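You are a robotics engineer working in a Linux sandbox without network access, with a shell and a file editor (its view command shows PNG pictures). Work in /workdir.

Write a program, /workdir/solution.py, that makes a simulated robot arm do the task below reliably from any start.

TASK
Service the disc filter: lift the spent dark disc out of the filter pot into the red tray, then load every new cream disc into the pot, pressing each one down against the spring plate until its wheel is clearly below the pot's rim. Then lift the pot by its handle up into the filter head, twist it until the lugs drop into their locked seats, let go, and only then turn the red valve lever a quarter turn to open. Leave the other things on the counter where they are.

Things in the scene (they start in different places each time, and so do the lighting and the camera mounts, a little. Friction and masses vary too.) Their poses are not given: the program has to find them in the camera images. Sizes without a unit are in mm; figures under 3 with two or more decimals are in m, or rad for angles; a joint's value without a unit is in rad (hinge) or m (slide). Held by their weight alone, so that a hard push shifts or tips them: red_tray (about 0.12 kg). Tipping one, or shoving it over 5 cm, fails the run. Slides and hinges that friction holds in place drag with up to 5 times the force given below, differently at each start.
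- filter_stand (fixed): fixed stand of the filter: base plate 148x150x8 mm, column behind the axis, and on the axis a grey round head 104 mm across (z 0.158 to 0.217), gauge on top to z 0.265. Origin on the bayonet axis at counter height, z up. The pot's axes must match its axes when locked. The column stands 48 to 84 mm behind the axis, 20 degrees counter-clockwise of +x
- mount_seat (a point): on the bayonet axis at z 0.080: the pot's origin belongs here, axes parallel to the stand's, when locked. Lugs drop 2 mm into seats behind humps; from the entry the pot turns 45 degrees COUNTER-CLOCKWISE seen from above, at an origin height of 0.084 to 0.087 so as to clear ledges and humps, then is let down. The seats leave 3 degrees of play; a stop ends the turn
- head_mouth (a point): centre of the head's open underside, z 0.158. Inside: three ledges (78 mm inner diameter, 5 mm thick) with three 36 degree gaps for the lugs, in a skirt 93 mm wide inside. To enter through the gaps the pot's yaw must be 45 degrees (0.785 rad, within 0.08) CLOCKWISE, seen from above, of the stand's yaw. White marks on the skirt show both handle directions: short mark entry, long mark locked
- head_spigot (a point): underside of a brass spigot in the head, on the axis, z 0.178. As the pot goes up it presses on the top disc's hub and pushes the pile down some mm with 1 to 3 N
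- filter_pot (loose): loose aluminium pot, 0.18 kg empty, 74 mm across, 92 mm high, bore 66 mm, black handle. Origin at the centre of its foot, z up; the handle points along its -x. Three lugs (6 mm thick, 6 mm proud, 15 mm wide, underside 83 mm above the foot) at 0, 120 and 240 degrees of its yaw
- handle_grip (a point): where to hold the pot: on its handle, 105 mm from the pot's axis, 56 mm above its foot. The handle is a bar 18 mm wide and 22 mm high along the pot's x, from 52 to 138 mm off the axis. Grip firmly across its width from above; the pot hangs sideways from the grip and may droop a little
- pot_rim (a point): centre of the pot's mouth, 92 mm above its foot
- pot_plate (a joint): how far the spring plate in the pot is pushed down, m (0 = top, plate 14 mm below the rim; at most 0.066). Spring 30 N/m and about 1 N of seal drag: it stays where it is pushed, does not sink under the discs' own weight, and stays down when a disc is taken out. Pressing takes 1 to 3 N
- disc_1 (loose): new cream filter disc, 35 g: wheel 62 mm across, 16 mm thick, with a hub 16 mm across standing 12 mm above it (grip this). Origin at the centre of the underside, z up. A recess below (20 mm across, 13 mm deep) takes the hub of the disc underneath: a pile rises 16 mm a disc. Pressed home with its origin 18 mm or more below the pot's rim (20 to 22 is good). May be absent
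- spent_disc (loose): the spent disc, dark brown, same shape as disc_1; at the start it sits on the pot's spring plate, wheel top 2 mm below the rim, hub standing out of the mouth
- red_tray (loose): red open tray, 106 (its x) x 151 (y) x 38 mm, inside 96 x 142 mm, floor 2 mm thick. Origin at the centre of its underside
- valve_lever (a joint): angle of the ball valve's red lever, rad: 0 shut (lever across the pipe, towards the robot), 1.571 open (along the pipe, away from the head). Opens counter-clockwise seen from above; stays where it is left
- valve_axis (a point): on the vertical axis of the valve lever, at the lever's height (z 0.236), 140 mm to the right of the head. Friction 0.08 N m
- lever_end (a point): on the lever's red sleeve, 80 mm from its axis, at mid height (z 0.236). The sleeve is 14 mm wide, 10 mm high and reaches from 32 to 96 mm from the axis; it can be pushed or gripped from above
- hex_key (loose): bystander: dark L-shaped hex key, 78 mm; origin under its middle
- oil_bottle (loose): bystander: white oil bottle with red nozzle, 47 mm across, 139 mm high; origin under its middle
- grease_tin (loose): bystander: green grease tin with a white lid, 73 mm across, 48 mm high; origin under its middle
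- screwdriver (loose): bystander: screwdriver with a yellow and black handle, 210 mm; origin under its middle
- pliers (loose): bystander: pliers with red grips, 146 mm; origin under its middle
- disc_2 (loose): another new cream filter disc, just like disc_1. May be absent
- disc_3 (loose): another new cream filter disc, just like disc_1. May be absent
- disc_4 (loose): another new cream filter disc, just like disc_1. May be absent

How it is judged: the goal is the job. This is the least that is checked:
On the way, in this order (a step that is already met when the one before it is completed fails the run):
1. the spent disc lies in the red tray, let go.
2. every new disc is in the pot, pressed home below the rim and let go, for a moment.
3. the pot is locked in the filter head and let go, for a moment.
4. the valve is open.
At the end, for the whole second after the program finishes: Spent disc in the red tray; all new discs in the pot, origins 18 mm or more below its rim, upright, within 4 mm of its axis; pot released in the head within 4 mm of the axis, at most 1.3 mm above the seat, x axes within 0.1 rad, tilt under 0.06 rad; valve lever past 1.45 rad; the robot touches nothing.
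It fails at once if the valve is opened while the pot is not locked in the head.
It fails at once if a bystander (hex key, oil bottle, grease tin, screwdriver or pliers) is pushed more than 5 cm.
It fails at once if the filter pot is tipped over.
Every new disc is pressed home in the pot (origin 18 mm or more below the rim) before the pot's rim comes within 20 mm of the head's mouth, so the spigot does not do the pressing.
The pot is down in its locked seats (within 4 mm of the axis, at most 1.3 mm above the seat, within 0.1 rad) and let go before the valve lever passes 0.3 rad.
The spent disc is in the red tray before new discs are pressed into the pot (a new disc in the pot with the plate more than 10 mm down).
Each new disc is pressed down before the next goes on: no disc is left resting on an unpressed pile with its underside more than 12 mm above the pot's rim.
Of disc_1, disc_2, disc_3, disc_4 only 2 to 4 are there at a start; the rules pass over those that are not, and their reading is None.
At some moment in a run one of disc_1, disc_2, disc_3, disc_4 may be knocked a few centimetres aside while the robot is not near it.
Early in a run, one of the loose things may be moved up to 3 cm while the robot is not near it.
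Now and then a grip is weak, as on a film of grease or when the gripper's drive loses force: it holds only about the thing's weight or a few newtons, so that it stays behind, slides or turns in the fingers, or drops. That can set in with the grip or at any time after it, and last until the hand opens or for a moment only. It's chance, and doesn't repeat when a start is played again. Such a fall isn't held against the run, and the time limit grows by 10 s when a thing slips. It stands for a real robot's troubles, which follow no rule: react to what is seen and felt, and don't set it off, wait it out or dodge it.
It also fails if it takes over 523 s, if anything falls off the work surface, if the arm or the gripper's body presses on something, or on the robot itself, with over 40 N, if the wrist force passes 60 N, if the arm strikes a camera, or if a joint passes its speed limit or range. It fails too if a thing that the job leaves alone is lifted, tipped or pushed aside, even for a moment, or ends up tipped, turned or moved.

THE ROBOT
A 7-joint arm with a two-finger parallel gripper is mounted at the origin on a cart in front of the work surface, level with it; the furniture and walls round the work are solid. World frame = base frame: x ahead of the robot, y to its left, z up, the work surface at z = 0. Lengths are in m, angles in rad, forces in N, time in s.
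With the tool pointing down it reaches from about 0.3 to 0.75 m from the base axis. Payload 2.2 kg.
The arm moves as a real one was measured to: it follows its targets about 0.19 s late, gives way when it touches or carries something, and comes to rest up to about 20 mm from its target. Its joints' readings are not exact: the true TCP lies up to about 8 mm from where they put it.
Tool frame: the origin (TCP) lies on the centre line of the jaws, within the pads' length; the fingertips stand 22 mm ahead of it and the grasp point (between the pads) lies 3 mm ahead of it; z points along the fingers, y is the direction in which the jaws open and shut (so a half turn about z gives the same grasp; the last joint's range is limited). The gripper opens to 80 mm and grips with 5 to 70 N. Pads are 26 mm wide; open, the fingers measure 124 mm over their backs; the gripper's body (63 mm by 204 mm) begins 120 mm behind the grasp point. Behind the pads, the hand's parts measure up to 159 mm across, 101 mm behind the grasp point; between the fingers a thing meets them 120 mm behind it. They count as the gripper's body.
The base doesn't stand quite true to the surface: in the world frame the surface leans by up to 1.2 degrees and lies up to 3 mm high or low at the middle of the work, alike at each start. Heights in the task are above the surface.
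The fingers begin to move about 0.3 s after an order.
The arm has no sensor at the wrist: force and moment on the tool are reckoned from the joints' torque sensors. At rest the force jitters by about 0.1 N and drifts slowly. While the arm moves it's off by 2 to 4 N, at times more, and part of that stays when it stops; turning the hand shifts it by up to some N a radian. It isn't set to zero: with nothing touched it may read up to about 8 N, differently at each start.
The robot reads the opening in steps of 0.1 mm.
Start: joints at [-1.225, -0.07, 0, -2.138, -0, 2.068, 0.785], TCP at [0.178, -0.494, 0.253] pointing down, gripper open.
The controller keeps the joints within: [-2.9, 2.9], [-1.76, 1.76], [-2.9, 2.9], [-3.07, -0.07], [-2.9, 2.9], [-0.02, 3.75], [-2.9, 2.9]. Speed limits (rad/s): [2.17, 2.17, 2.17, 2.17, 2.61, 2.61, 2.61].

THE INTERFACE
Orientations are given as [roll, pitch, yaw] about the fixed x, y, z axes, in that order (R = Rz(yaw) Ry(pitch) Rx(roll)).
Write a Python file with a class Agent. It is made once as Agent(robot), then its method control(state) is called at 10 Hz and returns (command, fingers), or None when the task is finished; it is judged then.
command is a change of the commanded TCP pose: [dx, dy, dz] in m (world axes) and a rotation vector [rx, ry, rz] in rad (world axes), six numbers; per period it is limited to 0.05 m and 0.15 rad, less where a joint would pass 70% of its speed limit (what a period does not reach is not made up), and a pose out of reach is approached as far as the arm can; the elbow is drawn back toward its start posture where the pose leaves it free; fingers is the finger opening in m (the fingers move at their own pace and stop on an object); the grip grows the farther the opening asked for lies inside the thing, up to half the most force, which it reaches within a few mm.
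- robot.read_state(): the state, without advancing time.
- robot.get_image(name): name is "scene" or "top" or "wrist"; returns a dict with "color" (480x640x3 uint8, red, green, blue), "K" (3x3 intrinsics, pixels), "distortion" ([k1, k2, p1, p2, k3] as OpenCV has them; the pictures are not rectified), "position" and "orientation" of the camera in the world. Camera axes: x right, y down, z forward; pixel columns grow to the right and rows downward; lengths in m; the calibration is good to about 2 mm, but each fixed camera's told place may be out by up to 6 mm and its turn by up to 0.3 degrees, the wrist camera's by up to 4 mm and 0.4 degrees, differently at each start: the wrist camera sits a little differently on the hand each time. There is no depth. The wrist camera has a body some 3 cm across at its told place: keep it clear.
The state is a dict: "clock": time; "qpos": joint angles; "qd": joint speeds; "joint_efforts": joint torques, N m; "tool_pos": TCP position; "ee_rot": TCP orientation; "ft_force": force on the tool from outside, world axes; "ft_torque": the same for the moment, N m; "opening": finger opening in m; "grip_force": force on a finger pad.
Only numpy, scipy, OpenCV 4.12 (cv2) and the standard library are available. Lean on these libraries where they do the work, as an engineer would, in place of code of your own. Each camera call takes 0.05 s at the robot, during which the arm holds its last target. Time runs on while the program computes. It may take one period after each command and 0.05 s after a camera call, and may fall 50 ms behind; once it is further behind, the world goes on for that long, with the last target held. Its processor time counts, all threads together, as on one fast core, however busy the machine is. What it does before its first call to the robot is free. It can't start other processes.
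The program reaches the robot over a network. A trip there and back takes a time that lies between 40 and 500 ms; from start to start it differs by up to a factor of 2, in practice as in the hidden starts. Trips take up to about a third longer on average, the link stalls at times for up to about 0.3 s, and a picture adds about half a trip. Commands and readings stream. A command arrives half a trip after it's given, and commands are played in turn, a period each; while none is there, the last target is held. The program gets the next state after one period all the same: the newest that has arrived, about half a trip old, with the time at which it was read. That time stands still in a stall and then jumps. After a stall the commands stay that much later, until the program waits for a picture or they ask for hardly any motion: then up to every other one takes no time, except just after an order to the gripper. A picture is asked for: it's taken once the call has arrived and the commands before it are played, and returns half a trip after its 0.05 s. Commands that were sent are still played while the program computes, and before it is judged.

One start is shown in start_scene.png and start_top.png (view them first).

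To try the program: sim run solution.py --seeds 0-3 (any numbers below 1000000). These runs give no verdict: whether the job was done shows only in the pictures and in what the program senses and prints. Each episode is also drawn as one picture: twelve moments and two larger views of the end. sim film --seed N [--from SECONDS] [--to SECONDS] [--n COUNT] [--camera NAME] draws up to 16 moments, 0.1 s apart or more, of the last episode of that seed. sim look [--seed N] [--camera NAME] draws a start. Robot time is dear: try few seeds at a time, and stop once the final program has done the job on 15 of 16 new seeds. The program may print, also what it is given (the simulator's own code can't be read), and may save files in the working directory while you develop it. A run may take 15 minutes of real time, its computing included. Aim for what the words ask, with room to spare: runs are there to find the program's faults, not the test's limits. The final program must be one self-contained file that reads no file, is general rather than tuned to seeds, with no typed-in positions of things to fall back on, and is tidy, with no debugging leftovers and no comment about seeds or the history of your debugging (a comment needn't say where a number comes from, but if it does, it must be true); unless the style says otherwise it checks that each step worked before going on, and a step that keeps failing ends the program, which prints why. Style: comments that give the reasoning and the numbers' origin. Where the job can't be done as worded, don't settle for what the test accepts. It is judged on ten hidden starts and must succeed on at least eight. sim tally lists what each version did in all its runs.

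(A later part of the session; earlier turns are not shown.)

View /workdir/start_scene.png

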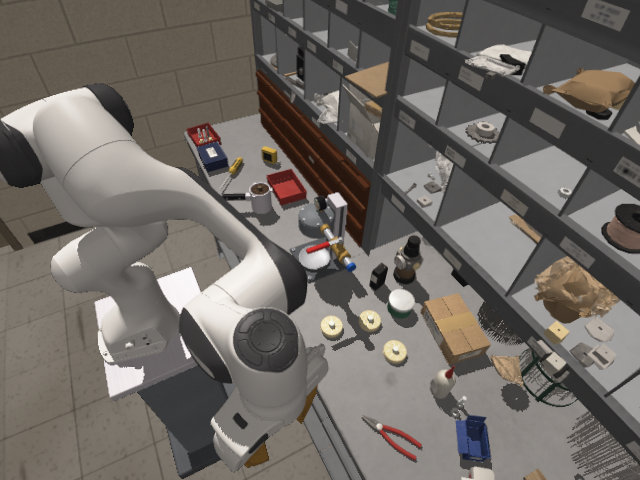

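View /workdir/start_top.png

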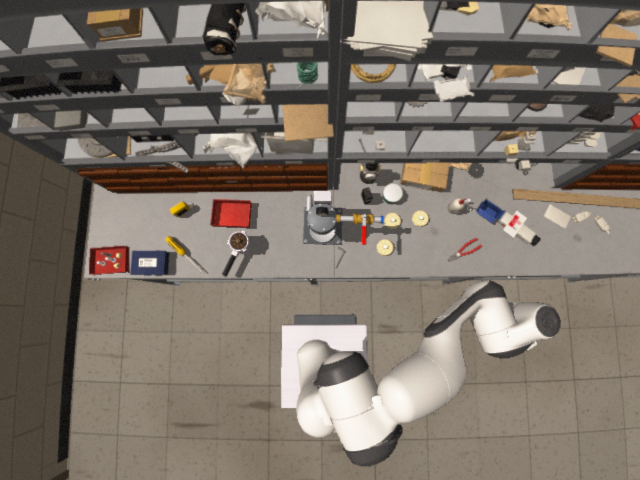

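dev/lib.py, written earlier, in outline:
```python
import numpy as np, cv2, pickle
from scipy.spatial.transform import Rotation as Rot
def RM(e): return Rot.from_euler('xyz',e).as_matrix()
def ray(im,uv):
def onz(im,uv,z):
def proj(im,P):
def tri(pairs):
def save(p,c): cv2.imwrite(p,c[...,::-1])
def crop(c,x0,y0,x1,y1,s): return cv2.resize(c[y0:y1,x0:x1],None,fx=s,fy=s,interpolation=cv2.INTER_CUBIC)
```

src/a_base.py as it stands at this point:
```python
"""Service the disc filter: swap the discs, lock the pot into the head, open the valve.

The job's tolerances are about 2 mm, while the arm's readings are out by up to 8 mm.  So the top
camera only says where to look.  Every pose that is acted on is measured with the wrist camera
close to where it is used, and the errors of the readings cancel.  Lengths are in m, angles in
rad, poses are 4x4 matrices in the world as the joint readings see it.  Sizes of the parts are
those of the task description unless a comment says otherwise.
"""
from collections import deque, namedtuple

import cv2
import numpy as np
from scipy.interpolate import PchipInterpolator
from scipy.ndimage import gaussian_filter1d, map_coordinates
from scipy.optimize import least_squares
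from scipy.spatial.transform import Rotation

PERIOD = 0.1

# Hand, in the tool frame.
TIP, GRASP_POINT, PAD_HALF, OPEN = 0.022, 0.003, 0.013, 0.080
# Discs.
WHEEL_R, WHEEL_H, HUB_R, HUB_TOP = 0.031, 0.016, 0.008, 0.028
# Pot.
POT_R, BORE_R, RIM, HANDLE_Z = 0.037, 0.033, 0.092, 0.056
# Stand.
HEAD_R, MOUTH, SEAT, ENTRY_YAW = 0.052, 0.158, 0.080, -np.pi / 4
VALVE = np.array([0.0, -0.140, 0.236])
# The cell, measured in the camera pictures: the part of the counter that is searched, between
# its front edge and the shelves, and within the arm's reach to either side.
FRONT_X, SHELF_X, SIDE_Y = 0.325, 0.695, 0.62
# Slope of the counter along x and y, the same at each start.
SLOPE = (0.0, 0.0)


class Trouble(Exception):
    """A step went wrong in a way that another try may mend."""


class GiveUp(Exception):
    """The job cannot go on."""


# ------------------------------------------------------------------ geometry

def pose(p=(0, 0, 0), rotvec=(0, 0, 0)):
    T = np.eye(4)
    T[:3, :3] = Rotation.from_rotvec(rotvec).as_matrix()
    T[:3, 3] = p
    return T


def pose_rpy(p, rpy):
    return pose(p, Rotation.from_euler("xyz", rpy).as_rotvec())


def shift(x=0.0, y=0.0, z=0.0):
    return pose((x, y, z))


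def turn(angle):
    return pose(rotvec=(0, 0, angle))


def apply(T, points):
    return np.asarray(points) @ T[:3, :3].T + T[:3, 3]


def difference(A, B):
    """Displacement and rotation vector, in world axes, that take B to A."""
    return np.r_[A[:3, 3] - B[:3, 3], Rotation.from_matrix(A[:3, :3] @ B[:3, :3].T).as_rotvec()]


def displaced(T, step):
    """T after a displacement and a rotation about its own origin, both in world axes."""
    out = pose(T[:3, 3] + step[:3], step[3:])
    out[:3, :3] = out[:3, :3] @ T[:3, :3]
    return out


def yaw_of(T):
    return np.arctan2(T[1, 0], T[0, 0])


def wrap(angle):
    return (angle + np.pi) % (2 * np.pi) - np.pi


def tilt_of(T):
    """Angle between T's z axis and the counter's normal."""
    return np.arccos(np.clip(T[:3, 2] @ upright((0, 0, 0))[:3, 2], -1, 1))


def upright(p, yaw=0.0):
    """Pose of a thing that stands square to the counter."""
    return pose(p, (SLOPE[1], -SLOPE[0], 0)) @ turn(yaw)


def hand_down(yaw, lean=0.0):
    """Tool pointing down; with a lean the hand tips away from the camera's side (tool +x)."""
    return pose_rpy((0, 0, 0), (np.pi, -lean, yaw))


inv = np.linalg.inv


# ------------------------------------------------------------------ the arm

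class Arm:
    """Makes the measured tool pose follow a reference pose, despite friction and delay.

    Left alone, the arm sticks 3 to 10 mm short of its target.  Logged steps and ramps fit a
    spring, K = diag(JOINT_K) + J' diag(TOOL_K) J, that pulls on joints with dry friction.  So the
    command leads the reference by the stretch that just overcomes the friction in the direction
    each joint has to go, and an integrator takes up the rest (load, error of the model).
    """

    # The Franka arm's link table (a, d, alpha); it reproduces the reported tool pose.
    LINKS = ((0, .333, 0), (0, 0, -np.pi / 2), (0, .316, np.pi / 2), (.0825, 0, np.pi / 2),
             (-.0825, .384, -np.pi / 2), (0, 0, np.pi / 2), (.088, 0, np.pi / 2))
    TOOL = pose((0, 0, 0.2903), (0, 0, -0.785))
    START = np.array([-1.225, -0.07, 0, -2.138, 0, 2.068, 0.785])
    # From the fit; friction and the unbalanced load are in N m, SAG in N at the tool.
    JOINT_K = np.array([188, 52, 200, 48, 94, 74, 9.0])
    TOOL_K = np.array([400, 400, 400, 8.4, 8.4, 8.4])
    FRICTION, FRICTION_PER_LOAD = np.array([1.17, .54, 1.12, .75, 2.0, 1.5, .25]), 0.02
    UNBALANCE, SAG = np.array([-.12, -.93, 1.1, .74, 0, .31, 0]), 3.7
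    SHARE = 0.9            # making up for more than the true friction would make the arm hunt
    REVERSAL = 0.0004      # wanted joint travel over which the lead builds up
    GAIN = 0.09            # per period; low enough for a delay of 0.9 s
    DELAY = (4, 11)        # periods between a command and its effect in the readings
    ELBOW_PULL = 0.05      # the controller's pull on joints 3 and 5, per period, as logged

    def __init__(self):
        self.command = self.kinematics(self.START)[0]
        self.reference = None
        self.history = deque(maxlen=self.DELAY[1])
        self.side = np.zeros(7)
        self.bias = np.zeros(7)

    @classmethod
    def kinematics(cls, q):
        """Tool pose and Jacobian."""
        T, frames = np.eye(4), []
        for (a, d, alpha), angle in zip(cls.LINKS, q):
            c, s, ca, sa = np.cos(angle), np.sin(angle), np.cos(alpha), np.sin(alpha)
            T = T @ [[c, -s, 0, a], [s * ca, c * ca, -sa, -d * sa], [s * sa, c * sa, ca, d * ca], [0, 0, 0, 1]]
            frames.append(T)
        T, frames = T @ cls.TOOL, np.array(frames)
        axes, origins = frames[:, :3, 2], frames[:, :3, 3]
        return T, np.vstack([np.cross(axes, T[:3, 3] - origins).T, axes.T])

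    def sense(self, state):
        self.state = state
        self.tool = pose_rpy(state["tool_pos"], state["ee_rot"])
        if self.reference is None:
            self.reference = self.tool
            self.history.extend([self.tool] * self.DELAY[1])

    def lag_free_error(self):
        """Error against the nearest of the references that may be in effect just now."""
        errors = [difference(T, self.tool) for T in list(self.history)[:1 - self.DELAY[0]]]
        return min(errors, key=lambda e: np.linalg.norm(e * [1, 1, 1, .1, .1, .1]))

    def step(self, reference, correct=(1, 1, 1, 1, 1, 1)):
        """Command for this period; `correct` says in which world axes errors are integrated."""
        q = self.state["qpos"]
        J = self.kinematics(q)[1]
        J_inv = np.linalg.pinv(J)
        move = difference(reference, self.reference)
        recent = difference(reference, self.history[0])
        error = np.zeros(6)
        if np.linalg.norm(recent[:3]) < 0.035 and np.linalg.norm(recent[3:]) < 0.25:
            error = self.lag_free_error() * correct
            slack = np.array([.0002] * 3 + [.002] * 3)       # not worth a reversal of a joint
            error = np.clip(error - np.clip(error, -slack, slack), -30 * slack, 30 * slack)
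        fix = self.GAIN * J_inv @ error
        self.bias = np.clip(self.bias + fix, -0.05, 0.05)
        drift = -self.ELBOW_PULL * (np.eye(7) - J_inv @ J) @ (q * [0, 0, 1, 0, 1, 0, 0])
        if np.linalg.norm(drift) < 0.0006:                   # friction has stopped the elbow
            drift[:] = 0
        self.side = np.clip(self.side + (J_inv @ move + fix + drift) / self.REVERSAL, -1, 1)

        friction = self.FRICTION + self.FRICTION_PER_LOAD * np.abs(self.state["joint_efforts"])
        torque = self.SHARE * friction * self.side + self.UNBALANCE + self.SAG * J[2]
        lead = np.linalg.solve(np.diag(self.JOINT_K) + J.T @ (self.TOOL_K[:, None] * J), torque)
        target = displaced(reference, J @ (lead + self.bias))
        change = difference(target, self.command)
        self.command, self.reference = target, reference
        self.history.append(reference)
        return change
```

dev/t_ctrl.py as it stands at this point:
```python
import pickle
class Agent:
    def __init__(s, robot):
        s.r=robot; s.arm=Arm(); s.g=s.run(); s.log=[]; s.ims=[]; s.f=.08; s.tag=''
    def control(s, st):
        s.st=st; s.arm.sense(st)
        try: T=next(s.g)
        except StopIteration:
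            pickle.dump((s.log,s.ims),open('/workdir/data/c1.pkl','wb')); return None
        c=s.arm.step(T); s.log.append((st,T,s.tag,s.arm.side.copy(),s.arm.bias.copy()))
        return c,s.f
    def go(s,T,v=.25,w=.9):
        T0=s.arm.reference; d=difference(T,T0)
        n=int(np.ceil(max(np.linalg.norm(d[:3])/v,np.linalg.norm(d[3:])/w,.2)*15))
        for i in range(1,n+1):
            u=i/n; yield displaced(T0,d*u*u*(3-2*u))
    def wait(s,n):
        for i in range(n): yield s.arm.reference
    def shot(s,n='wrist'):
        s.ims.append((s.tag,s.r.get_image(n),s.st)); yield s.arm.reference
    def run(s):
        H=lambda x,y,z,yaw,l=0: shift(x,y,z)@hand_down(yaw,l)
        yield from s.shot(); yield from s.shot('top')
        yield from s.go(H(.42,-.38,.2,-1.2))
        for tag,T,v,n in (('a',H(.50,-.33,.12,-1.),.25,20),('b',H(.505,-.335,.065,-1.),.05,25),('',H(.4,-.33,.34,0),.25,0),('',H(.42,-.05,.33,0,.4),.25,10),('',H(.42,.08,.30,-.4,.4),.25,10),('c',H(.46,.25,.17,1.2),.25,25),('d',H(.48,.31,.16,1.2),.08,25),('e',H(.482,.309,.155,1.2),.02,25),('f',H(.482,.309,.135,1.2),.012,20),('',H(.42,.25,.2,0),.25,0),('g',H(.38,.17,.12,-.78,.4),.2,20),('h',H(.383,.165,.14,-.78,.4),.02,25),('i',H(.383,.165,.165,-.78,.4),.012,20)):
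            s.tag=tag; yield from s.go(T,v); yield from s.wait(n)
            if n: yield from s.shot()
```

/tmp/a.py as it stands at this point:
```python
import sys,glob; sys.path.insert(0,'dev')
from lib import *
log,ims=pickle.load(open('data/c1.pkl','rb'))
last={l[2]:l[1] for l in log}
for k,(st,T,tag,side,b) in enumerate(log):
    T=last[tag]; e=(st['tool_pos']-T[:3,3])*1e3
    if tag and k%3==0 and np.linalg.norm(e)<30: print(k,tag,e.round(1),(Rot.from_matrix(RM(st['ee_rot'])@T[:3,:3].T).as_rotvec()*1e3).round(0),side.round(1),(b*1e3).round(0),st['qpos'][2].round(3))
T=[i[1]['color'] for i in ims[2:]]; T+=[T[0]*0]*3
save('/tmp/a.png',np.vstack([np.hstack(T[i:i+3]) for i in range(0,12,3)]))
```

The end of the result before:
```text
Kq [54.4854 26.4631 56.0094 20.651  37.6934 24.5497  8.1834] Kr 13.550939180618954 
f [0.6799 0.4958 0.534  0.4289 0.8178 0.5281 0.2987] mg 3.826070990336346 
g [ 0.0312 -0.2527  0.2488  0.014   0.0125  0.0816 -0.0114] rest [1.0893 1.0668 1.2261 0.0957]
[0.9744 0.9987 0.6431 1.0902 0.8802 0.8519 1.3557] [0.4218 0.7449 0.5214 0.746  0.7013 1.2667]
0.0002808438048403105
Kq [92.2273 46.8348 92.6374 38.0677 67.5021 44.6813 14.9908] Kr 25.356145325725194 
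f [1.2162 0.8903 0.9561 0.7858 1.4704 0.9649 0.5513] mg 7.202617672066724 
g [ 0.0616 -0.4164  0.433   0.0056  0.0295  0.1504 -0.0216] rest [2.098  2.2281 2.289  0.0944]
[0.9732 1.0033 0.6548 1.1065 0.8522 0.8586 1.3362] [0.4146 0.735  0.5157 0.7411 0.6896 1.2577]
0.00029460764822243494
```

```bash
cd /workdir; python3 - <<'E'
s=open('dev/fitarm.py').read()
s=s.replace("[12]*8","[float(sys.argv[2])]*8").replace("1,1,3,.1,","1,1,3,.001,")
s+="\nfor sg in (slice(0,21),slice(21,42),slice(42,63),slice(63,None)): print((a[sg].std(0)*1e3).round(1),(a[sg].mean(0)*1e3).round(1),(np.mean(a[sg]*np.sign(q1-q0)[sg],0)*1e3).round(1))\nprint(np.c_[a*1e3,(q1-q0)*1e3].round(1)[63:])"
open('dev/fitarm.py','w').write(s)
E
export OMP_NUM_THREADS=1 OPENBLAS_NUM_THREADS=1; python3 dev/fitarm.py 400 .02 >/tmp/o1 & python3 dev/fitarm.py 750 .02 > /tmp/o2 & python3 dev/fitarm.py 400 3 > /tmp/o3; wait; cat /tmp/o1; head -9 /tmp/o2 /tmp/o3
```

```text
Kq [40.0002 29.9994 50.     24.9987 35.0004 25.0007  9.9992] Kr 14.997158194539711 
f [0.5721 0.5321 0.5279 0.4725 0.7859 0.5466 0.3404] mg 3.826351000864937 
g [ 0.0321 -0.3292  0.2586  0.067   0.0125  0.1065 -0.0161] rest [1.1839 1.3851 1.3456 0.1048]
[0.9539 1.0358 0.7214 1.1107 0.8811 0.8927 1.3803] [0.441  0.7548 0.5805 0.7916 0.7067 1.4065]
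0.00029750674541286756
[1.3 1.4 0.5 1.2 1.4 1.2 1.8] [-0.9 -0.1 -0.3  0.5  0.3 -0.2 -0.3] [-0.9 -0.8 -0.  -0.7 -0.5 -0.5 -0.6]
[0.5 0.9 1.  0.9 0.6 0.6 1.5] [-0.1 -0.1 -0.1  0.1  0.2  0.1  0. ] [-0.1 -0.3 -0.4 -0.2 -0.2 -0.3 -0.4]
[0.6 1.  0.6 1.3 0.5 0.8 1.1] [ 0.2 -0.1  0.2 -0.2  0.2  0.2  0.3] [-0.2 -0.4 -0.3 -0.3  0.4  0.2  0.3]
[0.5 0.4 0.4 0.5 0.5 0.5 0.4] [ 0.   0.1  0.   0.  -0.1 -0.2 -0.1] [ 0.2  0.3  0.1  0.2 -0.3 -0.1  0.1]
[[  0.3   0.8   0.3   0.5  -0.3   0.   -0.3  54.6  11.5 -67.5  23.6   2.2  -0.  -16.8]
 [  0.3   0.    0.2  -0.1  -0.6  -0.1   0.7  31.   -0.  -20.6  -3.3   7.2   0.1  -0.7]
 [  0.3  -0.5   0.2  -1.1  -0.4   0.    0.1  18.4 -15.7  -7.5 -25.7   3.9  -0.   -0.1]
 [ -0.3   0.   -0.2   0.6  -0.2  -2.1  -0.    1.   -0.  -11.1   2.6   0.2   2.1   0. ]
 [  0.2   0.6   0.    0.2  -0.8  -0.    0.   13.3   6.8  -0.   14.8   1.7   0.   -0. ]
 [ -0.   -0.    0.   -0.   -0.   -0.   -0.    0.    0.  -10.7   0.    0.    0.    0. ]
 [ -0.3   0.   -0.2  -0.6  -0.   -0.   -1.   -8.8  -0.   -6.8  -8.3   0.    0.  -10.4]
 [  0.7  -0.    0.6  -0.   -0.    0.   -0.    1.9   0.    5.4   0.    0.   -0.    0. ]
 [  0.6  -0.1   0.5  -0.5   0.   -0.    0.1   0.3 -10.6  -0.1   6.4  -0.    0.   -0.1]
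 [  0.4   0.3   0.4   0.4   0.    0.   -0.    0.1   5.8   0.1  -1.   -0.   -0.    0. ]
 [  0.3   0.3   0.3   0.    0.    0.    0.    0.1  18.   -0.   -5.2  -0.   12.9  -0. ]
 [ -0.6   0.7  -0.7   0.8  -0.8   0.   -0.8  73.7  41.8 -17.4  46.9  61.1  37.6 -43.1]
 [ -0.8  -0.4  -0.5   0.    0.3  -0.4   0.4   0.8 -11.2 -58.2 -16.   -3.5 -19.1   3.7]
 [ -0.8  -0.2  -0.3   0.1   1.3  -0.4  -0.2 -36.4 -41.  -23.9 -40.5 -54.7 -45.1  49.5]]
==> /tmp/o2 <==
Kq [40.0005 30.0001 50.0003 25.0007 35.0004 25.0024  9.9996] Kr 15.003307099494982 
f [0.8493 0.7297 0.7245 0.6179 0.7417 0.4909 0.3542] mg 7.003253112862626 
g [ 0.1377 -0.069   0.2611 -0.1914  0.0708  0.0486 -0.0244] rest [0.5975 0.648  1.851  0.0778]
[1.02   1.1102 0.8624 1.3308 1.1746 1.3632 1.4583] [0.4794 0.7403 0.6719 1.0389 1.359  1.3686]
0.00044673746243067324
[1.5 1.2 1.2 1.5 1.4 1.7 1.7] [-0.3 -0.  -0.8  0.8  0.5  0.  -0.3] [-0.9 -0.6 -0.6 -1.  -0.3 -0.9 -0.8]
[0.8 1.1 0.6 1.2 1.2 1.2 1.6] [ 0.   0.4  0.  -0.4  0.5 -0.2  0.4] [-0.4 -0.6 -0.2  0.7 -0.5 -0.  -0.5]
[0.6 1.  0.5 1.3 1.  1.1 1.3] [ 0.3 -0.5  0.2 -0.  -0.5  0.2  0.6] [ 0.3 -0.2  0.   0.1  0.6 -0.1  0.4]
[0.8 0.8 0.4 0.8 0.3 1.3 0.5] [-0.2 -0.   0.1  0.1 -0.1 -0.3 -0.2] [ 0.1  0.7  0.1  0.1 -0.1  0.6  0.1]

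==> /tmp/o3 <==
Kq [41.9623 27.9991 50.2932 21.6249 35.1712 26.9505  8.0197] Kr 12.983505446104603 
f [0.5902 0.4868 0.5274 0.4274 0.7653 0.5655 0.2864] mg 3.848467986693418 
g [ 0.0314 -0.2564  0.2509  0.017   0.0149  0.0744 -0.0127] rest [1.2795 1.3405 1.3167 0.105 ]
[1.0063 1.0388 0.7062 1.1043 0.8486 0.8085 1.3276] [0.4335 0.7546 0.5336 0.7665 0.709  1.3609]
0.00029060276088715444
[1.5 1.4 0.5 1.3 1.3 1.1 1.9] [-0.8 -0.1 -0.4  0.6  0.4 -0.2 -0.3] [-1.  -0.8 -0.1 -0.9 -0.5 -0.5 -0.6]
[0.6 0.8 1.  0.8 0.6 0.4 1.4] [-0.1 -0.1 -0.1 -0.1  0.1  0.1  0.1] [-0.2 -0.3 -0.4 -0.  -0.2 -0.2 -0.3]
[0.6 1.  0.6 1.3 0.5 0.8 0.9] [ 0.2 -0.2  0.2 -0.1  0.2  0.2  0.2] [-0.2 -0.4 -0.3 -0.3  0.4  0.2  0.2]
[0.5 0.5 0.3 0.4 0.4 0.6 0.3] [ 0.   0.1  0.   0.  -0.1 -0.2 -0.1] [ 0.2  0.4  0.1  0.2 -0.3 -0.1  0. ]
```

```bash
cd /workdir; cat > dev/fitnull.py <<'E'
import sys,glob; sys.path.insert(0,'dev')
from lib import *
L=.2903;Rt=RM([0,0,-.785]); q0=np.array([-1.225,-0.07,0,-2.138,0,2.068,0.785])
Kq=np.array([40,30,50,25,35,25,10.]);Kx=np.array([400]*3+[15]*3);f0=np.array([0.5721,0.5321,0.5279,0.4725,0.7859,0.5466,0.3404]);g=np.array([0.0321,-0.3292,0.2586,0.067,0.0125,0.1065,-0.0161])
data=[]
for f in ('data/p1.pkl','data/p2_-19.pkl',glob.glob('data/p3_*')[0]):
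    log,ims=pickle.load(open(f,'rb'))
    log=[l for l in log if l[3]!='d1'][:700]
    t=np.array([l[0]['clock'] for l in log]); Q=np.array([l[0]['qpos'] for l in log]); P=np.array([np.r_[l[1],l[2]] for l in log])
    gap=np.diff(t)>0.5; ti=np.zeros(len(t)); seg=np.r_[0,np.cumsum(gap)]
    for s_ in np.unique(seg):
        i=np.where(seg==s_)[0]; ti[i]=0.1*i+np.median(t[i]-0.1*i)
    obs=[]
    for k in range(8,len(log)-5):
        if np.abs(P[k-7:k+1]-P[k]).max()<1e-9 and t[k+1]-t[k-1]>.1 and seg[k+1]==seg[k-1]:
            v=(Q[k+1]-Q[k-1])/(t[k+1]-t[k-1])
            if abs(v[2])>.006 and abs(v[0])>.006 and v[0]*v[2]<0 and abs(v[[1,3,5]]).max()<.03:
                p,R,J=fk(Q[k],L); Jf=fk(Q[k])[2]; n=np.linalg.svd(J)[2][-1]; n*=np.sign(n[2]); K=np.diag(Kq)+Jf.T@(Kx[:,None]*Jf)
                d=np.linalg.pinv(J)@np.r_[P[k,:3]-p,Rot.from_matrix(Rot.from_rotvec(P[k,3:]).as_matrix()@(R@Rt).T).as_rotvec()]
                r=((f0+.0135*abs(log[k][0]['joint_efforts']))*np.sign(v)+g+3.83*J[2]+1.2*np.array([4,6,5,5,3,2,1])*v-K@d)[[0,2]]; a=(K@n)[[0,2]]
                obs.append((t[k],(Q[k]+d+n*(a@r)/(a@a))[2]))
    data.append((ti,log,np.array(obs))); print(len(obs))
def run(al,W,mode,ti,log):
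    c=q0.copy();C=[]
    for k,(st,p,rv,tag) in enumerate(log):
        Rd=Rot.from_rotvec(rv).as_matrix(); n=1 if k==0 else max(1,(ti[k]-ti[k-1])/.1)*mode[2]+1-mode[2]
        for it in range(mode[0]):
            pp,R,J=fk(c,L); e=np.r_[p-pp,Rot.from_matrix(Rd@(R@Rt).T).as_rotvec()]
            if it and np.linalg.norm(e)<mode[1]: break
            Ji=np.linalg.pinv(J); c=c+Ji@e+al*(n if it==0 else 1)*(np.eye(7)-Ji@J)@(W*(q0-c))
        C.append(c[2])
    return np.array(C)
from multiprocessing import Pool
def job(a):
    al,W,mode=a; r=[]
    for ti,log,obs in data: r+=list(np.interp(obs[:,0]-.4,ti,run(al,np.array(W),mode,ti,log))-obs[:,1])
    return np.std(r),np.mean(np.abs(r)),a,np.array(r)
jobs=[(al,W,m) for W in ([0,0,1,0,0,0,0],[0,0,1,0,1,0,0],[0,1,1,1,1,1,0]) for m in ((1,0,0),(1,0,1),(5,1e-3,0),(5,1e-3,1),(5,1e-4,0)) for al in (.02,.03,.04,.05)]
R=sorted(Pool(4).map(job,jobs),key=lambda r:r[1])
for r in R[:8]: print(r[:3])
print((R[0][3]*1e3).round()); print(np.concatenate([d[2][:,1] for d in data]).round(2))
E
OMP_NUM_THREADS=1 python3 dev/fitnull.py
```

```text
6
32
106
(np.float64(0.013922245884701883), np.float64(0.010167256121959956), (0.05, [0, 1, 1, 1, 1, 1, 0], (5, 0.0001, 0)))
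(np.float64(0.017599228945275193), np.float64(0.01893394038754536), (0.05, [0, 0, 1, 0, 0, 0, 0], (5, 0.0001, 0)))
(np.float64(0.014226401599626763), np.float64(0.020355267460857637), (0.05, [0, 1, 1, 1, 1, 1, 0], (5, 0.001, 1)))
(np.float64(0.0075975628205879305), np.float64(0.02054327404947235), (0.05, [0, 1, 1, 1, 1, 1, 0], (5, 0.001, 0)))
(np.float64(0.03133486689033712), np.float64(0.025008529075483954), (0.05, [0, 0, 1, 0, 1, 0, 0], (5, 0.0001, 0)))
(np.float64(0.01641556376035448), np.float64(0.02556086109913612), (0.04, [0, 1, 1, 1, 1, 1, 0], (5, 0.0001, 0)))
(np.float64(0.02555715771392417), np.float64(0.033311189754569315), (0.05, [0, 1, 1, 1, 1, 1, 0], (1, 0, 1)))
(np.float64(0.021640655309243636), np.float64(0.03418976704655831), (0.05, [0, 1, 1, 1, 1, 1, 0], (1, 0, 0)))
[-29. -28. -26.   5.   5.   6. -28. -26. -24. -21. -19. -17. -16. -14. -13. -11.  -9.  -8.  -7.  -6.  -5.  -4.  -3.  -2.  -1.  -1.  -0.   1.   1.   2.   2.
   5.   5.   5.   5.   5.   5.   5. -26. -23. -22. -19. -18. -16. -15. -14. -12. -11. -10.  -9.  -8.  -7.  -7.  -6.  -5.  -4.  -3.  -3.  -2.  -2.  -2.  -1.
  -1.  -0.   0.   0.   1.   1.   1.   1.   2.   2.   2.   2.   2.   2.   2.   2.   2.   3.   1.   1.   2.   2.   2.   1.   2.   1.   1.   1.   1.  -1.  -5.
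 -58. -53. -49. -46. -43. -40. -38. -34. -32. -30. -27. -25. -23. -21. -19. -17. -15. -13. -12. -10.  -9.  -7.  -6.  -5.  -4.  -3.  -2.  -1.   0.   1.   2.
   3.   4.   4.   5.   6.   6.   6.   8.   8.   8.   8.   9.   9.   9.   9.   9.   9.  10.  10.   9.]
[ 0.15  0.14  0.14  0.04  0.04  0.02  0.17  0.16  0.16  0.15  0.15  0.14  0.13  0.13  0.13  0.12  0.11  0.11  0.11  0.1   0.1   0.1   0.09  0.09  0.09  0.08
  0.08  0.08  0.07  0.07  0.07  0.05  0.05  0.04  0.04  0.04  0.04  0.04  0.15  0.14  0.14  0.13  0.12  0.12  0.11  0.11  0.11  0.1   0.1   0.09  0.09  0.09
  0.08  0.08  0.08  0.07  0.07  0.07  0.07  0.06  0.06  0.06  0.06  0.06  0.05  0.05  0.05  0.05  0.05  0.04  0.04  0.04  0.04  0.04  0.04  0.04  0.03  0.03
  0.03  0.03  0.01  0.01  0.    0.    0.    0.    0.   -0.   -0.   -0.   -0.    0.01 -0.01  0.46  0.45  0.43  0.43  0.42  0.41  0.4   0.39  0.38  0.37  0.36
  0.36  0.35  0.34  0.33  0.33  0.32  0.31  0.31  0.3   0.3   0.29  0.28  0.28  0.27  0.27  0.26  0.26  0.25  0.25  0.25  0.24  0.24  0.23  0.23  0.23  0.22
  0.22  0.21  0.18  0.17  0.17  0.17  0.17  0.17  0.16  0.16  0.16  0.16  0.16  0.12]
```

```bash
cd /workdir; python3 - <<'E'
s=open('src/a_base.py').read()
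s=s[:s.index("class Arm:")].replace("import least_squares","import brentq, least_squares")+'''class Arm:
    """Makes the measured tool pose follow a reference pose, despite friction and delay.

    Left alone, the arm sticks 3 to 10 mm short of its target.  Logged steps and ramps fit, to
    about 1 mrad, springs at the joints and at the flange that pull on joints with dry friction.
    So the command leads the reference by the stretch that just overcomes the friction in the
    direction each joint has to go, and an integrator takes up the rest.
    """

    # The Franka arm's link table (a, d, alpha); it reproduces the reported tool pose.
    LINKS = ((0, .333, 0), (0, 0, -np.pi / 2), (0, .316, np.pi / 2), (.0825, 0, np.pi / 2),
             (-.0825, .384, -np.pi / 2), (0, 0, np.pi / 2), (.088, 0, np.pi / 2))
    FLANGE, TOOL = 0.107, pose((0, 0, 0.2903), (0, 0, -0.785))
    START = np.array([-1.225, -0.07, 0, -2.138, 0, 2.068, 0.785])
    # From the fit.  Friction and UNBALANCE are in N m, SAG is in N at the tool.
    JOINT_K = np.array([40, 30, 50, 25, 35, 25, 10.0])
    FLANGE_K = np.array([400, 400, 400, 15, 15, 15.0])
    FRICTION, FRICTION_PER_LOAD = np.array([.57, .53, .53, .47, .79, .55, .34]), 0.0135
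    UNBALANCE, SAG = np.array([.03, -.33, .26, .07, .01, .11, -.02]), 3.8
    ELBOW_PULL = 0.05 * np.array([0, 1, 1, 1, 1, 1, 0])     # per period, towards START
    SHARE = 0.95           # making up for more than the true friction would make the arm hunt
    REVERSAL = 0.0002      # wanted joint travel over which the lead builds up
    GAIN = 0.25            # per period, on the error less the corrections still on their way
    DELAY = (4, 10)        # least and most periods between a command and its effect on the readings
    SLACK = np.array([.0002] * 3 + [.002] * 3)              # errors not worth a joint's reversal

    def __init__(self):
        self.command = self.kinematics(self.START)[0]
        self.reference = None
        self.history = deque(maxlen=self.DELAY[1])
        self.pending = deque([np.zeros(6)], maxlen=self.DELAY[1] - 2)
        self.side = np.zeros(7)                 # share of each joint's friction that is taken up
        self.bias = np.zeros(6)
        self.load = (0.0, np.zeros(3))          # weight carried, N, and where in the tool frame

    @classmethod
    def kinematics(cls, q):
        """Tool pose, and the Jacobians of the tool and of the flange."""
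        T, frames = np.eye(4), []
        for (a, d, alpha), angle in zip(cls.LINKS, q):
            c, s, ca, sa = np.cos(angle), np.sin(angle), np.cos(alpha), np.sin(alpha)
            T = T @ [[c, -s, 0, a], [s * ca, c * ca, -sa, -d * sa], [s * sa, c * sa, ca, d * ca], [0, 0, 0, 1]]
            frames.append(T)
        axes, origins = np.array(frames)[:, :3, 2], np.array(frames)[:, :3, 3]
        points = apply(T, [cls.TOOL[:3, 3], (0, 0, cls.FLANGE)])
        return T @ cls.TOOL, *(np.vstack([np.cross(axes, p - origins).T, axes.T]) for p in points)

    def sense(self, state):
        self.state = state
        self.tool = pose_rpy(state["tool_pos"], state["ee_rot"])
        if self.reference is None:
            self.reference = self.tool
            self.history.extend([self.tool] * self.DELAY[1])

    def error(self):
        """Error against the nearest of the references that may be in effect just now."""
        errors = [difference(T, self.tool) for T in list(self.history)[:1 - self.DELAY[0]]]
        return min(errors, key=lambda e: np.linalg.norm(e / self.SLACK))

    def correction(self, reference, axes):
        """The integrator's step.  It rests during fast moves, where lag swamps the error."""
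        fix = np.zeros(6)
        recent = difference(reference, self.history[0])
        if np.linalg.norm(recent[:3]) < 0.04 and np.linalg.norm(recent[3:]) < 0.3:
            error = self.error()
            error = np.clip(error - np.clip(error, -self.SLACK, self.SLACK), -40 * self.SLACK, 40 * self.SLACK)
            left = error - np.sum(self.pending, axis=0)
            fix = self.GAIN * np.where(left * error > 0, left, 0) * axes
            limit = 150 * self.SLACK                        # 30 mm of stretch is some 15 N
            fix = np.clip(self.bias + fix, -limit, limit) - self.bias
        self.pending.append(fix)
        self.bias = self.bias + fix
        return fix

    def step(self, reference, axes):
        """Command for this period; `axes` has a 1 for each world axis whose error is integrated."""
        q = self.state["qpos"]
        _, J, J_flange = self.kinematics(q)
        give = inv(np.diag(self.JOINT_K) + J_flange.T @ (self.FLANGE_K[:, None] * J_flange))
        friction = self.SHARE * (self.FRICTION + self.FRICTION_PER_LOAD * np.abs(self.state["joint_efforts"]))
        wanted = np.linalg.pinv(J) @ (difference(reference, self.reference) + self.correction(reference, axes))

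        # The elbow's self-motion cannot be commanded, yet it decides which way joints 1 and 3
        # run: find the amount of it that agrees with the controller's own pull on the elbow.
        free = np.linalg.svd(J)[2][-1]
        pull = free @ (self.ELBOW_PULL * (self.START - q - give @ (friction * self.side)))

        def side_after(swing):
            return np.clip(self.side + (wanted + swing * free) / self.REVERSAL, -1, 1)

        self.side = side_after(brentq(
            lambda swing: swing + free @ give @ (friction * (side_after(swing) - self.side)) - pull, -1, 1))

        weight, centre = self.load
        carried = J.T @ np.r_[0, 0, weight, np.cross(reference[:3, :3] @ centre, (0, 0, weight))]
        lead = give @ (friction * self.side + self.UNBALANCE + self.SAG * J[2] + carried)
        target = displaced(reference, J @ lead + self.bias)
        change = difference(target, self.command)
        self.command, self.reference = target, reference
        self.history.append(reference)
        return change

'''
open('src/a_base.py','w').write(s)
s=open('dev/t_ctrl.py').read().replace("s.arm.step(T)","s.arm.step(T,1)")
s=s.replace("(.46,.25,.17,1.2)","(.46,.27,.17,1.2)").replace("H(.38,.17,.12,-.78,.4),.2,20),('h',H(.383,.165,.14,-.78,.4),.02,25),('i',H(.383,.165,.165,-.78,.4)","H(.41,.13,.10,-.78,.4),.2,20),('h',H(.413,.128,.12,-.78,.4),.02,25),('i',H(.413,.128,.145,-.78,.4)")
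open('dev/t_ctrl.py','w').write(s)
E
cp data/c1.pkl data/c0.pkl; cat src/a_base.py dev/t_ctrl.py > dev/_run.py; sim run dev/_run.py --seeds 6
cat > /tmp/a.py <<'E'
import sys,glob; sys.path.insert(0,'dev')
from lib import *
log,ims=pickle.load(open('data/c1.pkl','rb'))
last={l[2]:l[1] for l in log}
for k,(st,T,tag,side,b) in enumerate(log):
    T=last[tag]; e=(st['tool_pos']-T[:3,3])*1e3
    if tag and k%4==0 and np.linalg.norm(e)<30: print(k,tag,e.round(1),(Rot.from_matrix(RM(st['ee_rot'])@T[:3,:3].T).as_rotvec()*1e3).round(0),side.round(1),(b[:3]*1e3).round(1))
E
python3 /tmp/a.py
```

```text
seed 6: ran (60.43 s)
  peaks (forces smoothed over 0.04 s; joint_speed as a share of its limit): {'wrist_N': 1.35, 'joint_speed': 0.51}
seed 6 drawn, picture: /workdir/pics/film_23_6.png
1 run
32 a [-24.3  -4.3  16.5] [ -6.   4. -37.] [ 1. -1. -1. -1.  1.  1. -1.] [0. 0. 0.]
36 a [-4.4  5.7 -4.1] [-1.  4.  2.] [ 1.  -0.2 -1.   1.   1.  -1.  -1. ] [ 3.7 -4.3  2. ]
40 a [-3.3  2.7 -2.2] [-2. -1.  0.] [ 1.  -1.  -1.   0.9  1.  -0.6 -1. ] [ 3.9 -4.3  2.4]
44 a [ 2.4 -3.2  3.1] [-2. -1. -1.] [ 1. -1. -1. -1.  1.  1. -1.] [ 2.3 -2.3  0.2]
64 b [-2.2  2.3 27.7] [ 1. -0.  1.] [ 1.  1. -1.  1.  1.  1. -1.] [ 0.5 -1.1  1.3]
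68 b [-1.4  1.   9.9] [-0. -0.  2.] [ 1. -1. -1.  1.  1. -1. -1.] [ 0.6 -1.1  0.6]
72 b [-0.5  0.6  1.4] [ 2. -1.  0.] [ 1.  -1.  -1.   0.8  1.  -1.  -1. ] [ 0.9 -1.3  0.8]
76 b [0.1 0.1 1.6] [ 1. -1.  0.] [ 1.   1.  -1.  -0.1  1.   1.  -1. ] [ 0.9 -1.3 -0.1]
80 b [ 0.2 -0.   1.6] [ 1. -1. -0.] [ 1.   1.  -1.  -0.6  1.   1.  -1. ] [ 0.9 -1.3 -0.6]
84 b [0.2 0.3 0.4] [ 2. -1. -0.] [ 1.   0.6 -1.  -0.8  1.   1.  -1. ] [ 0.9 -1.3 -0.6]
88 b [ 0.2  0.3 -0.4] [ 2. -1.  0.] [ 1.  -1.  -1.  -0.2  1.  -1.  -1. ] [ 0.9 -1.4 -0.4]
188 c [ -7.  -13.7  10.1] [  18.  -36. -109.] [ 1.  1. -1.  1. -1. -1.  1.] [-0.5  0.1  0.1]
192 c [-2.5 -0.7  0.3] [  7.  -7. -12.] [ 1.  1. -1.  1. -1. -1. -1.] [ 0.3 -0.2  0.1]
196 c [-0.5 -0.5  0.2] [  5.  -2. -11.] [ 1.   1.  -1.   1.  -0.3 -0.9 -1. ] [0.3 0.1 0.1]
200 c [ 0.5 -0.9  0.1] [  3.  -1. -10.] [ 1.  -0.1 -1.  -0.6  1.  -0.1  0.8] [0.1 0.5 0. ]
204 c [ 0.6 -0.7  0.1] [ 3. -0. -1.] [ 1.  -0.6 -1.  -0.9  0.9 -1.   1. ] [0.  0.5 0. ]
208 c [ 0.4 -0.2  0. ] [ 2. -0. -0.] [ 1.  -1.  -1.  -1.   1.  -0.9  0.2] [-0.   0.5  0. ]
224 d [ -9.4 -13.4   4.6] [ 5. -1.  3.] [-0.2 -0.7 -1.  -0.7 -1.  -1.  -1. ] [ 0.1 -1.  -0.1]
228 d [-1.6  1.1 -0.5] [5. 3. 3.] [ 1.  1. -1.  1. -1. -1.  1.] [ 1.  -1.6  0.1]
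232 d [ 0.8 -1.3 -0.5] [ 3.  2. -0.] [ 1.  -1.  -1.  -0.9 -0.5 -0.7  1. ] [ 0.6 -1.   0.2]
236 d [ 1.1 -1.9 -0.3] [ 2.  2. -1.] [ 1.  -0.6 -1.  -0.5  0.3 -0.4  1. ] [-0.1 -0.1  0.3]
240 d [ 0.9 -1.6 -0.3] [ 2.  2. -0.] [ 1.  -0.8 -1.  -0.2  0.9 -0.8  0.7] [-0.1 -0.1  0.3]
244 d [-0.  -0.2 -0.3] [1. 2. 0.] [ 1.  -1.  -1.   0.1  1.  -1.  -0. ] [-0.1 -0.1  0.4]
248 e [-1.8  0.6  4.7] [ 1.  1. -0.] [ 0.9  1.  -1.   0.7  1.   1.  -1. ] [-0.1  0.   0.4]
252 e [-1.8  0.6  4.7] [ 1.  1. -0.] [ 1.   1.  -1.   0.5  1.   1.  -1. ] [-0.1  0.1  0.4]
256 e [-1.1 -0.2  3. ] [ 0.  2. -1.] [ 1.   1.  -1.   1.   1.   0.2 -0.6] [-0.1  0.3  0.3]
260 e [-0.3 -0.7 -0. ] [-0.  3. -2.] [ 1.   1.  -1.   1.   1.   1.   0.2] [-0.   0.5  0.3]
264 e [-0.3 -0.5  0.1] [-0.  2. -1.] [ 1.   1.  -1.   1.   1.   0.9 -0.3] [0.  0.5 0.3]
268 e [-0.2 -0.2  0.3] [-0.  1. -1.] [ 1.   1.  -1.   0.9  1.   1.  -0.6] [0.  0.5 0.3]
272 e [-0.1 -0.3  0.3] [-0.  1. -1.] [ 1.   1.  -1.   1.   1.   1.  -0.8] [0.  0.6 0.2]
276 e [-0.1 -0.3  0.3] [-1.  1. -1.] [ 1.  1. -1.  1.  1.  1. -1.] [0.  0.6 0.2]
280 f [-0.2 -0.3 20.3] [-1.  1. -1.] [ 1.  1. -1. -1.  1.  1. -1.] [0.  0.6 0.2]
284 f [-0.1 -0.3 20.3] [-1.  1. -1.] [ 1.   1.  -1.  -1.   1.   1.  -0.9] [0.  0.6 0.1]
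288 f [-0.  -0.1 19.1] [-1.  1. -1.] [ 1.   1.  -1.  -1.   0.9  1.  -0.9] [0.  0.6 0.1]
292 f [-0.1 -0.1 16.1] [-1.  1. -1.] [ 1.   1.  -1.  -1.   0.9  1.  -0.9] [0.  0.6 0.2]
296 f [ 0.  -0.1 11.2] [-1.  1. -1.] [ 1.   1.  -1.  -1.   0.8  1.  -0.8] [0.  0.6 0. ]
300 f [-0.  -0.   6.8] [-1.  1. -1.] [ 1.   1.  -1.  -1.   0.9  1.  -0.9] [0.  0.6 0.1]
304 f [ 0.  -0.1  2.6] [-1.  1. -1.] [ 1.   0.7 -1.  -0.8  0.9  0.5 -0.9] [0.  0.6 0.2]
308 f [-0.   0.   0.4] [-1.  1. -1.] [ 1.   0.7 -1.  -0.8  1.   0.5 -1. ] [0.  0.6 0.2]
312 f [-0.  -0.   0.3] [-1.  2. -1.] [ 1.  1. -1. -1.  1.  1. -1.] [0.  0.6 0.1]
316 f [ 0.  -0.   0.4] [-1.  1. -1.] [ 1.  1. -1. -1.  1.  1. -1.] [0.  0.6 0.1]
320 f [ 0.  -0.   0.3] [-1.  1. -1.] [ 1.  1. -1. -1.  1.  1. -1.] [0.  0.6 0. ]
364 g [-1.3  4.2 11.1] [-3. 24. 58.] [-1.   1.   0.4  1.  -1.   1.   1. ] [ 0.6  2.4 -1.5]
368 g [-2.4 -2.6  4.4] [-5. -6. -3.] [-0.5  1.  -1.   1.   0.3  1.  -1. ] [ 1.7  2.9 -3.7]
372 g [-1.7 -0.6  3.6] [ 0. -7. -1.] [ 0.5  1.  -0.9  1.   1.  -1.  -1. ] [ 1.9  2.9 -4. ]
376 g [ 0.1  1.9 -2.4] [ 2.  2. -5.] [ 1. -1. -1. -1.  1. -1. -1.] [ 1.9  1.8 -2.6]
380 h [ -0.7   2.8 -22.5] [ 3.  4. -2.] [ 1. -1. -1. -1.  1. -1. -1.] [ 0.8  1.3 -1.7]
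384 h [ -0.7   2.8 -22.5] [ 3.  4. -2.] [ 1. -1. -1. -1.  1. -1. -1.] [ 0.1  1.3 -1.4]
388 h [ -0.8   3.  -21.3] [ 4.  3. -2.] [ 1. -1. -1. -1.  1. -1. -1.] [-0.4  0.9 -0.7]
392 h [ -0.6   2.5 -15.9] [ 3.  3. -2.] [ 1. -1. -1. -1.  1. -1. -1.] [-1.   0.6 -0.7]
396 h [ 0.3  1.2 -7.6] [ 2.  2. -3.] [ 0.7 -0.6 -0.5 -1.  -0.5  0.1  0.6] [-1.3  0.6 -0.7]
400 h [ 0.6  0.6 -2.3] [ 1.  0. -2.] [ 1.  -1.  -1.  -1.   0.2 -0.5 -0.5] [-1.5  0.6 -0.7]
404 h [ 0.1  0.2 -0.8] [ 1.  1. -1.] [ 1.  -1.  -1.  -0.5  0.5 -1.  -1. ] [-1.5  0.6 -0.5]
408 h [-0.3 -0.1 -0.9] [ 1.  1. -1.] [ 1. -1. -1.  1.  1. -1. -1.] [-1.4  0.6 -0.2]
412 h [-0.3 -0.1 -0.7] [ 1.  0. -1.] [ 1.  -1.  -1.   1.   0.8 -1.  -0.9] [-1.4  0.6 -0.1]
416 h [-0.4  0.1 -0.6] [ 2.  1. -1.] [ 1.  -1.  -1.   1.   0.7 -1.  -1. ] [-1.3  0.6  0. ]
420 h [-0.4  0.1 -0.5] [ 2.  1. -1.] [ 1.  -1.  -1.   1.   0.7 -1.  -1. ] [-1.2  0.6  0.2]
424 i [ -0.3   0.2 -25.3] [ 2.  1. -1.] [ 1. -1. -1.  1.  1. -1. -1.] [-1.2  0.6  0.2]
428 i [ -0.3   0.2 -25.3] [ 2.  1. -0.] [ 1. -1. -1.  1.  1. -1. -1.] [-1.2  0.6  0.2]
432 i [ -0.4   0.1 -24.7] [ 3.  2. -1.] [ 1. -1. -1.  1.  1. -1. -1.] [-1.1  0.6  0.2]
436 i [ -0.3   0.2 -21.9] [ 2.  1. -1.] [ 1. -1. -1.  1.  1. -1. -1.] [-1.1  0.6  0.2]
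440 i [ -0.1   0.2 -18.3] [ 2.  1. -1.] [ 1. -1. -1.  1.  1. -1. -1.] [-1.1  0.5  0.2]
444 i [  0.1   0.2 -13.5] [ 1.  1. -1.] [ 1. -1. -1.  1.  1. -1. -1.] [-1.1  0.5  0.2]
448 i [ 0.1  0.2 -8.9] [ 1.  1. -1.] [ 1. -1. -1.  1.  1. -1. -1.] [-1.1  0.5  0.2]
452 i [ 0.1  0.1 -4.7] [ 1.  1. -2.] [ 1. -1. -1.  1.  1. -1. -1.] [-1.1  0.5  0.2]
456 i [ 0.1  0.1 -1.9] [ 1.  1. -2.] [ 1.  -1.  -0.9  1.   1.  -1.  -1. ] [-1.1  0.5  0.2]
460 i [-0.  -0.1 -0.3] [ 2.  1. -2.] [ 1.  -1.  -0.9  1.   1.  -1.  -1. ] [-1.1  0.5  0.2]
464 i [-0.1  0.  -0.3] [ 2.  1. -1.] [ 1.  -1.  -0.7  1.   1.  -1.  -1. ] [-1.1  0.5  0.3]
468 i [-0.1  0.1 -0.3] [ 2.  2. -1.] [ 0.9 -0.9 -0.3  1.   0.7 -1.  -0.6] [-1.1  0.5  0.3]
472 i [-0.1  0.1 -0.3] [ 3.  2. -1.] [ 0.8 -0.6  0.4  1.   0.1 -1.   0.1] [-1.1  0.5  0.3]
```

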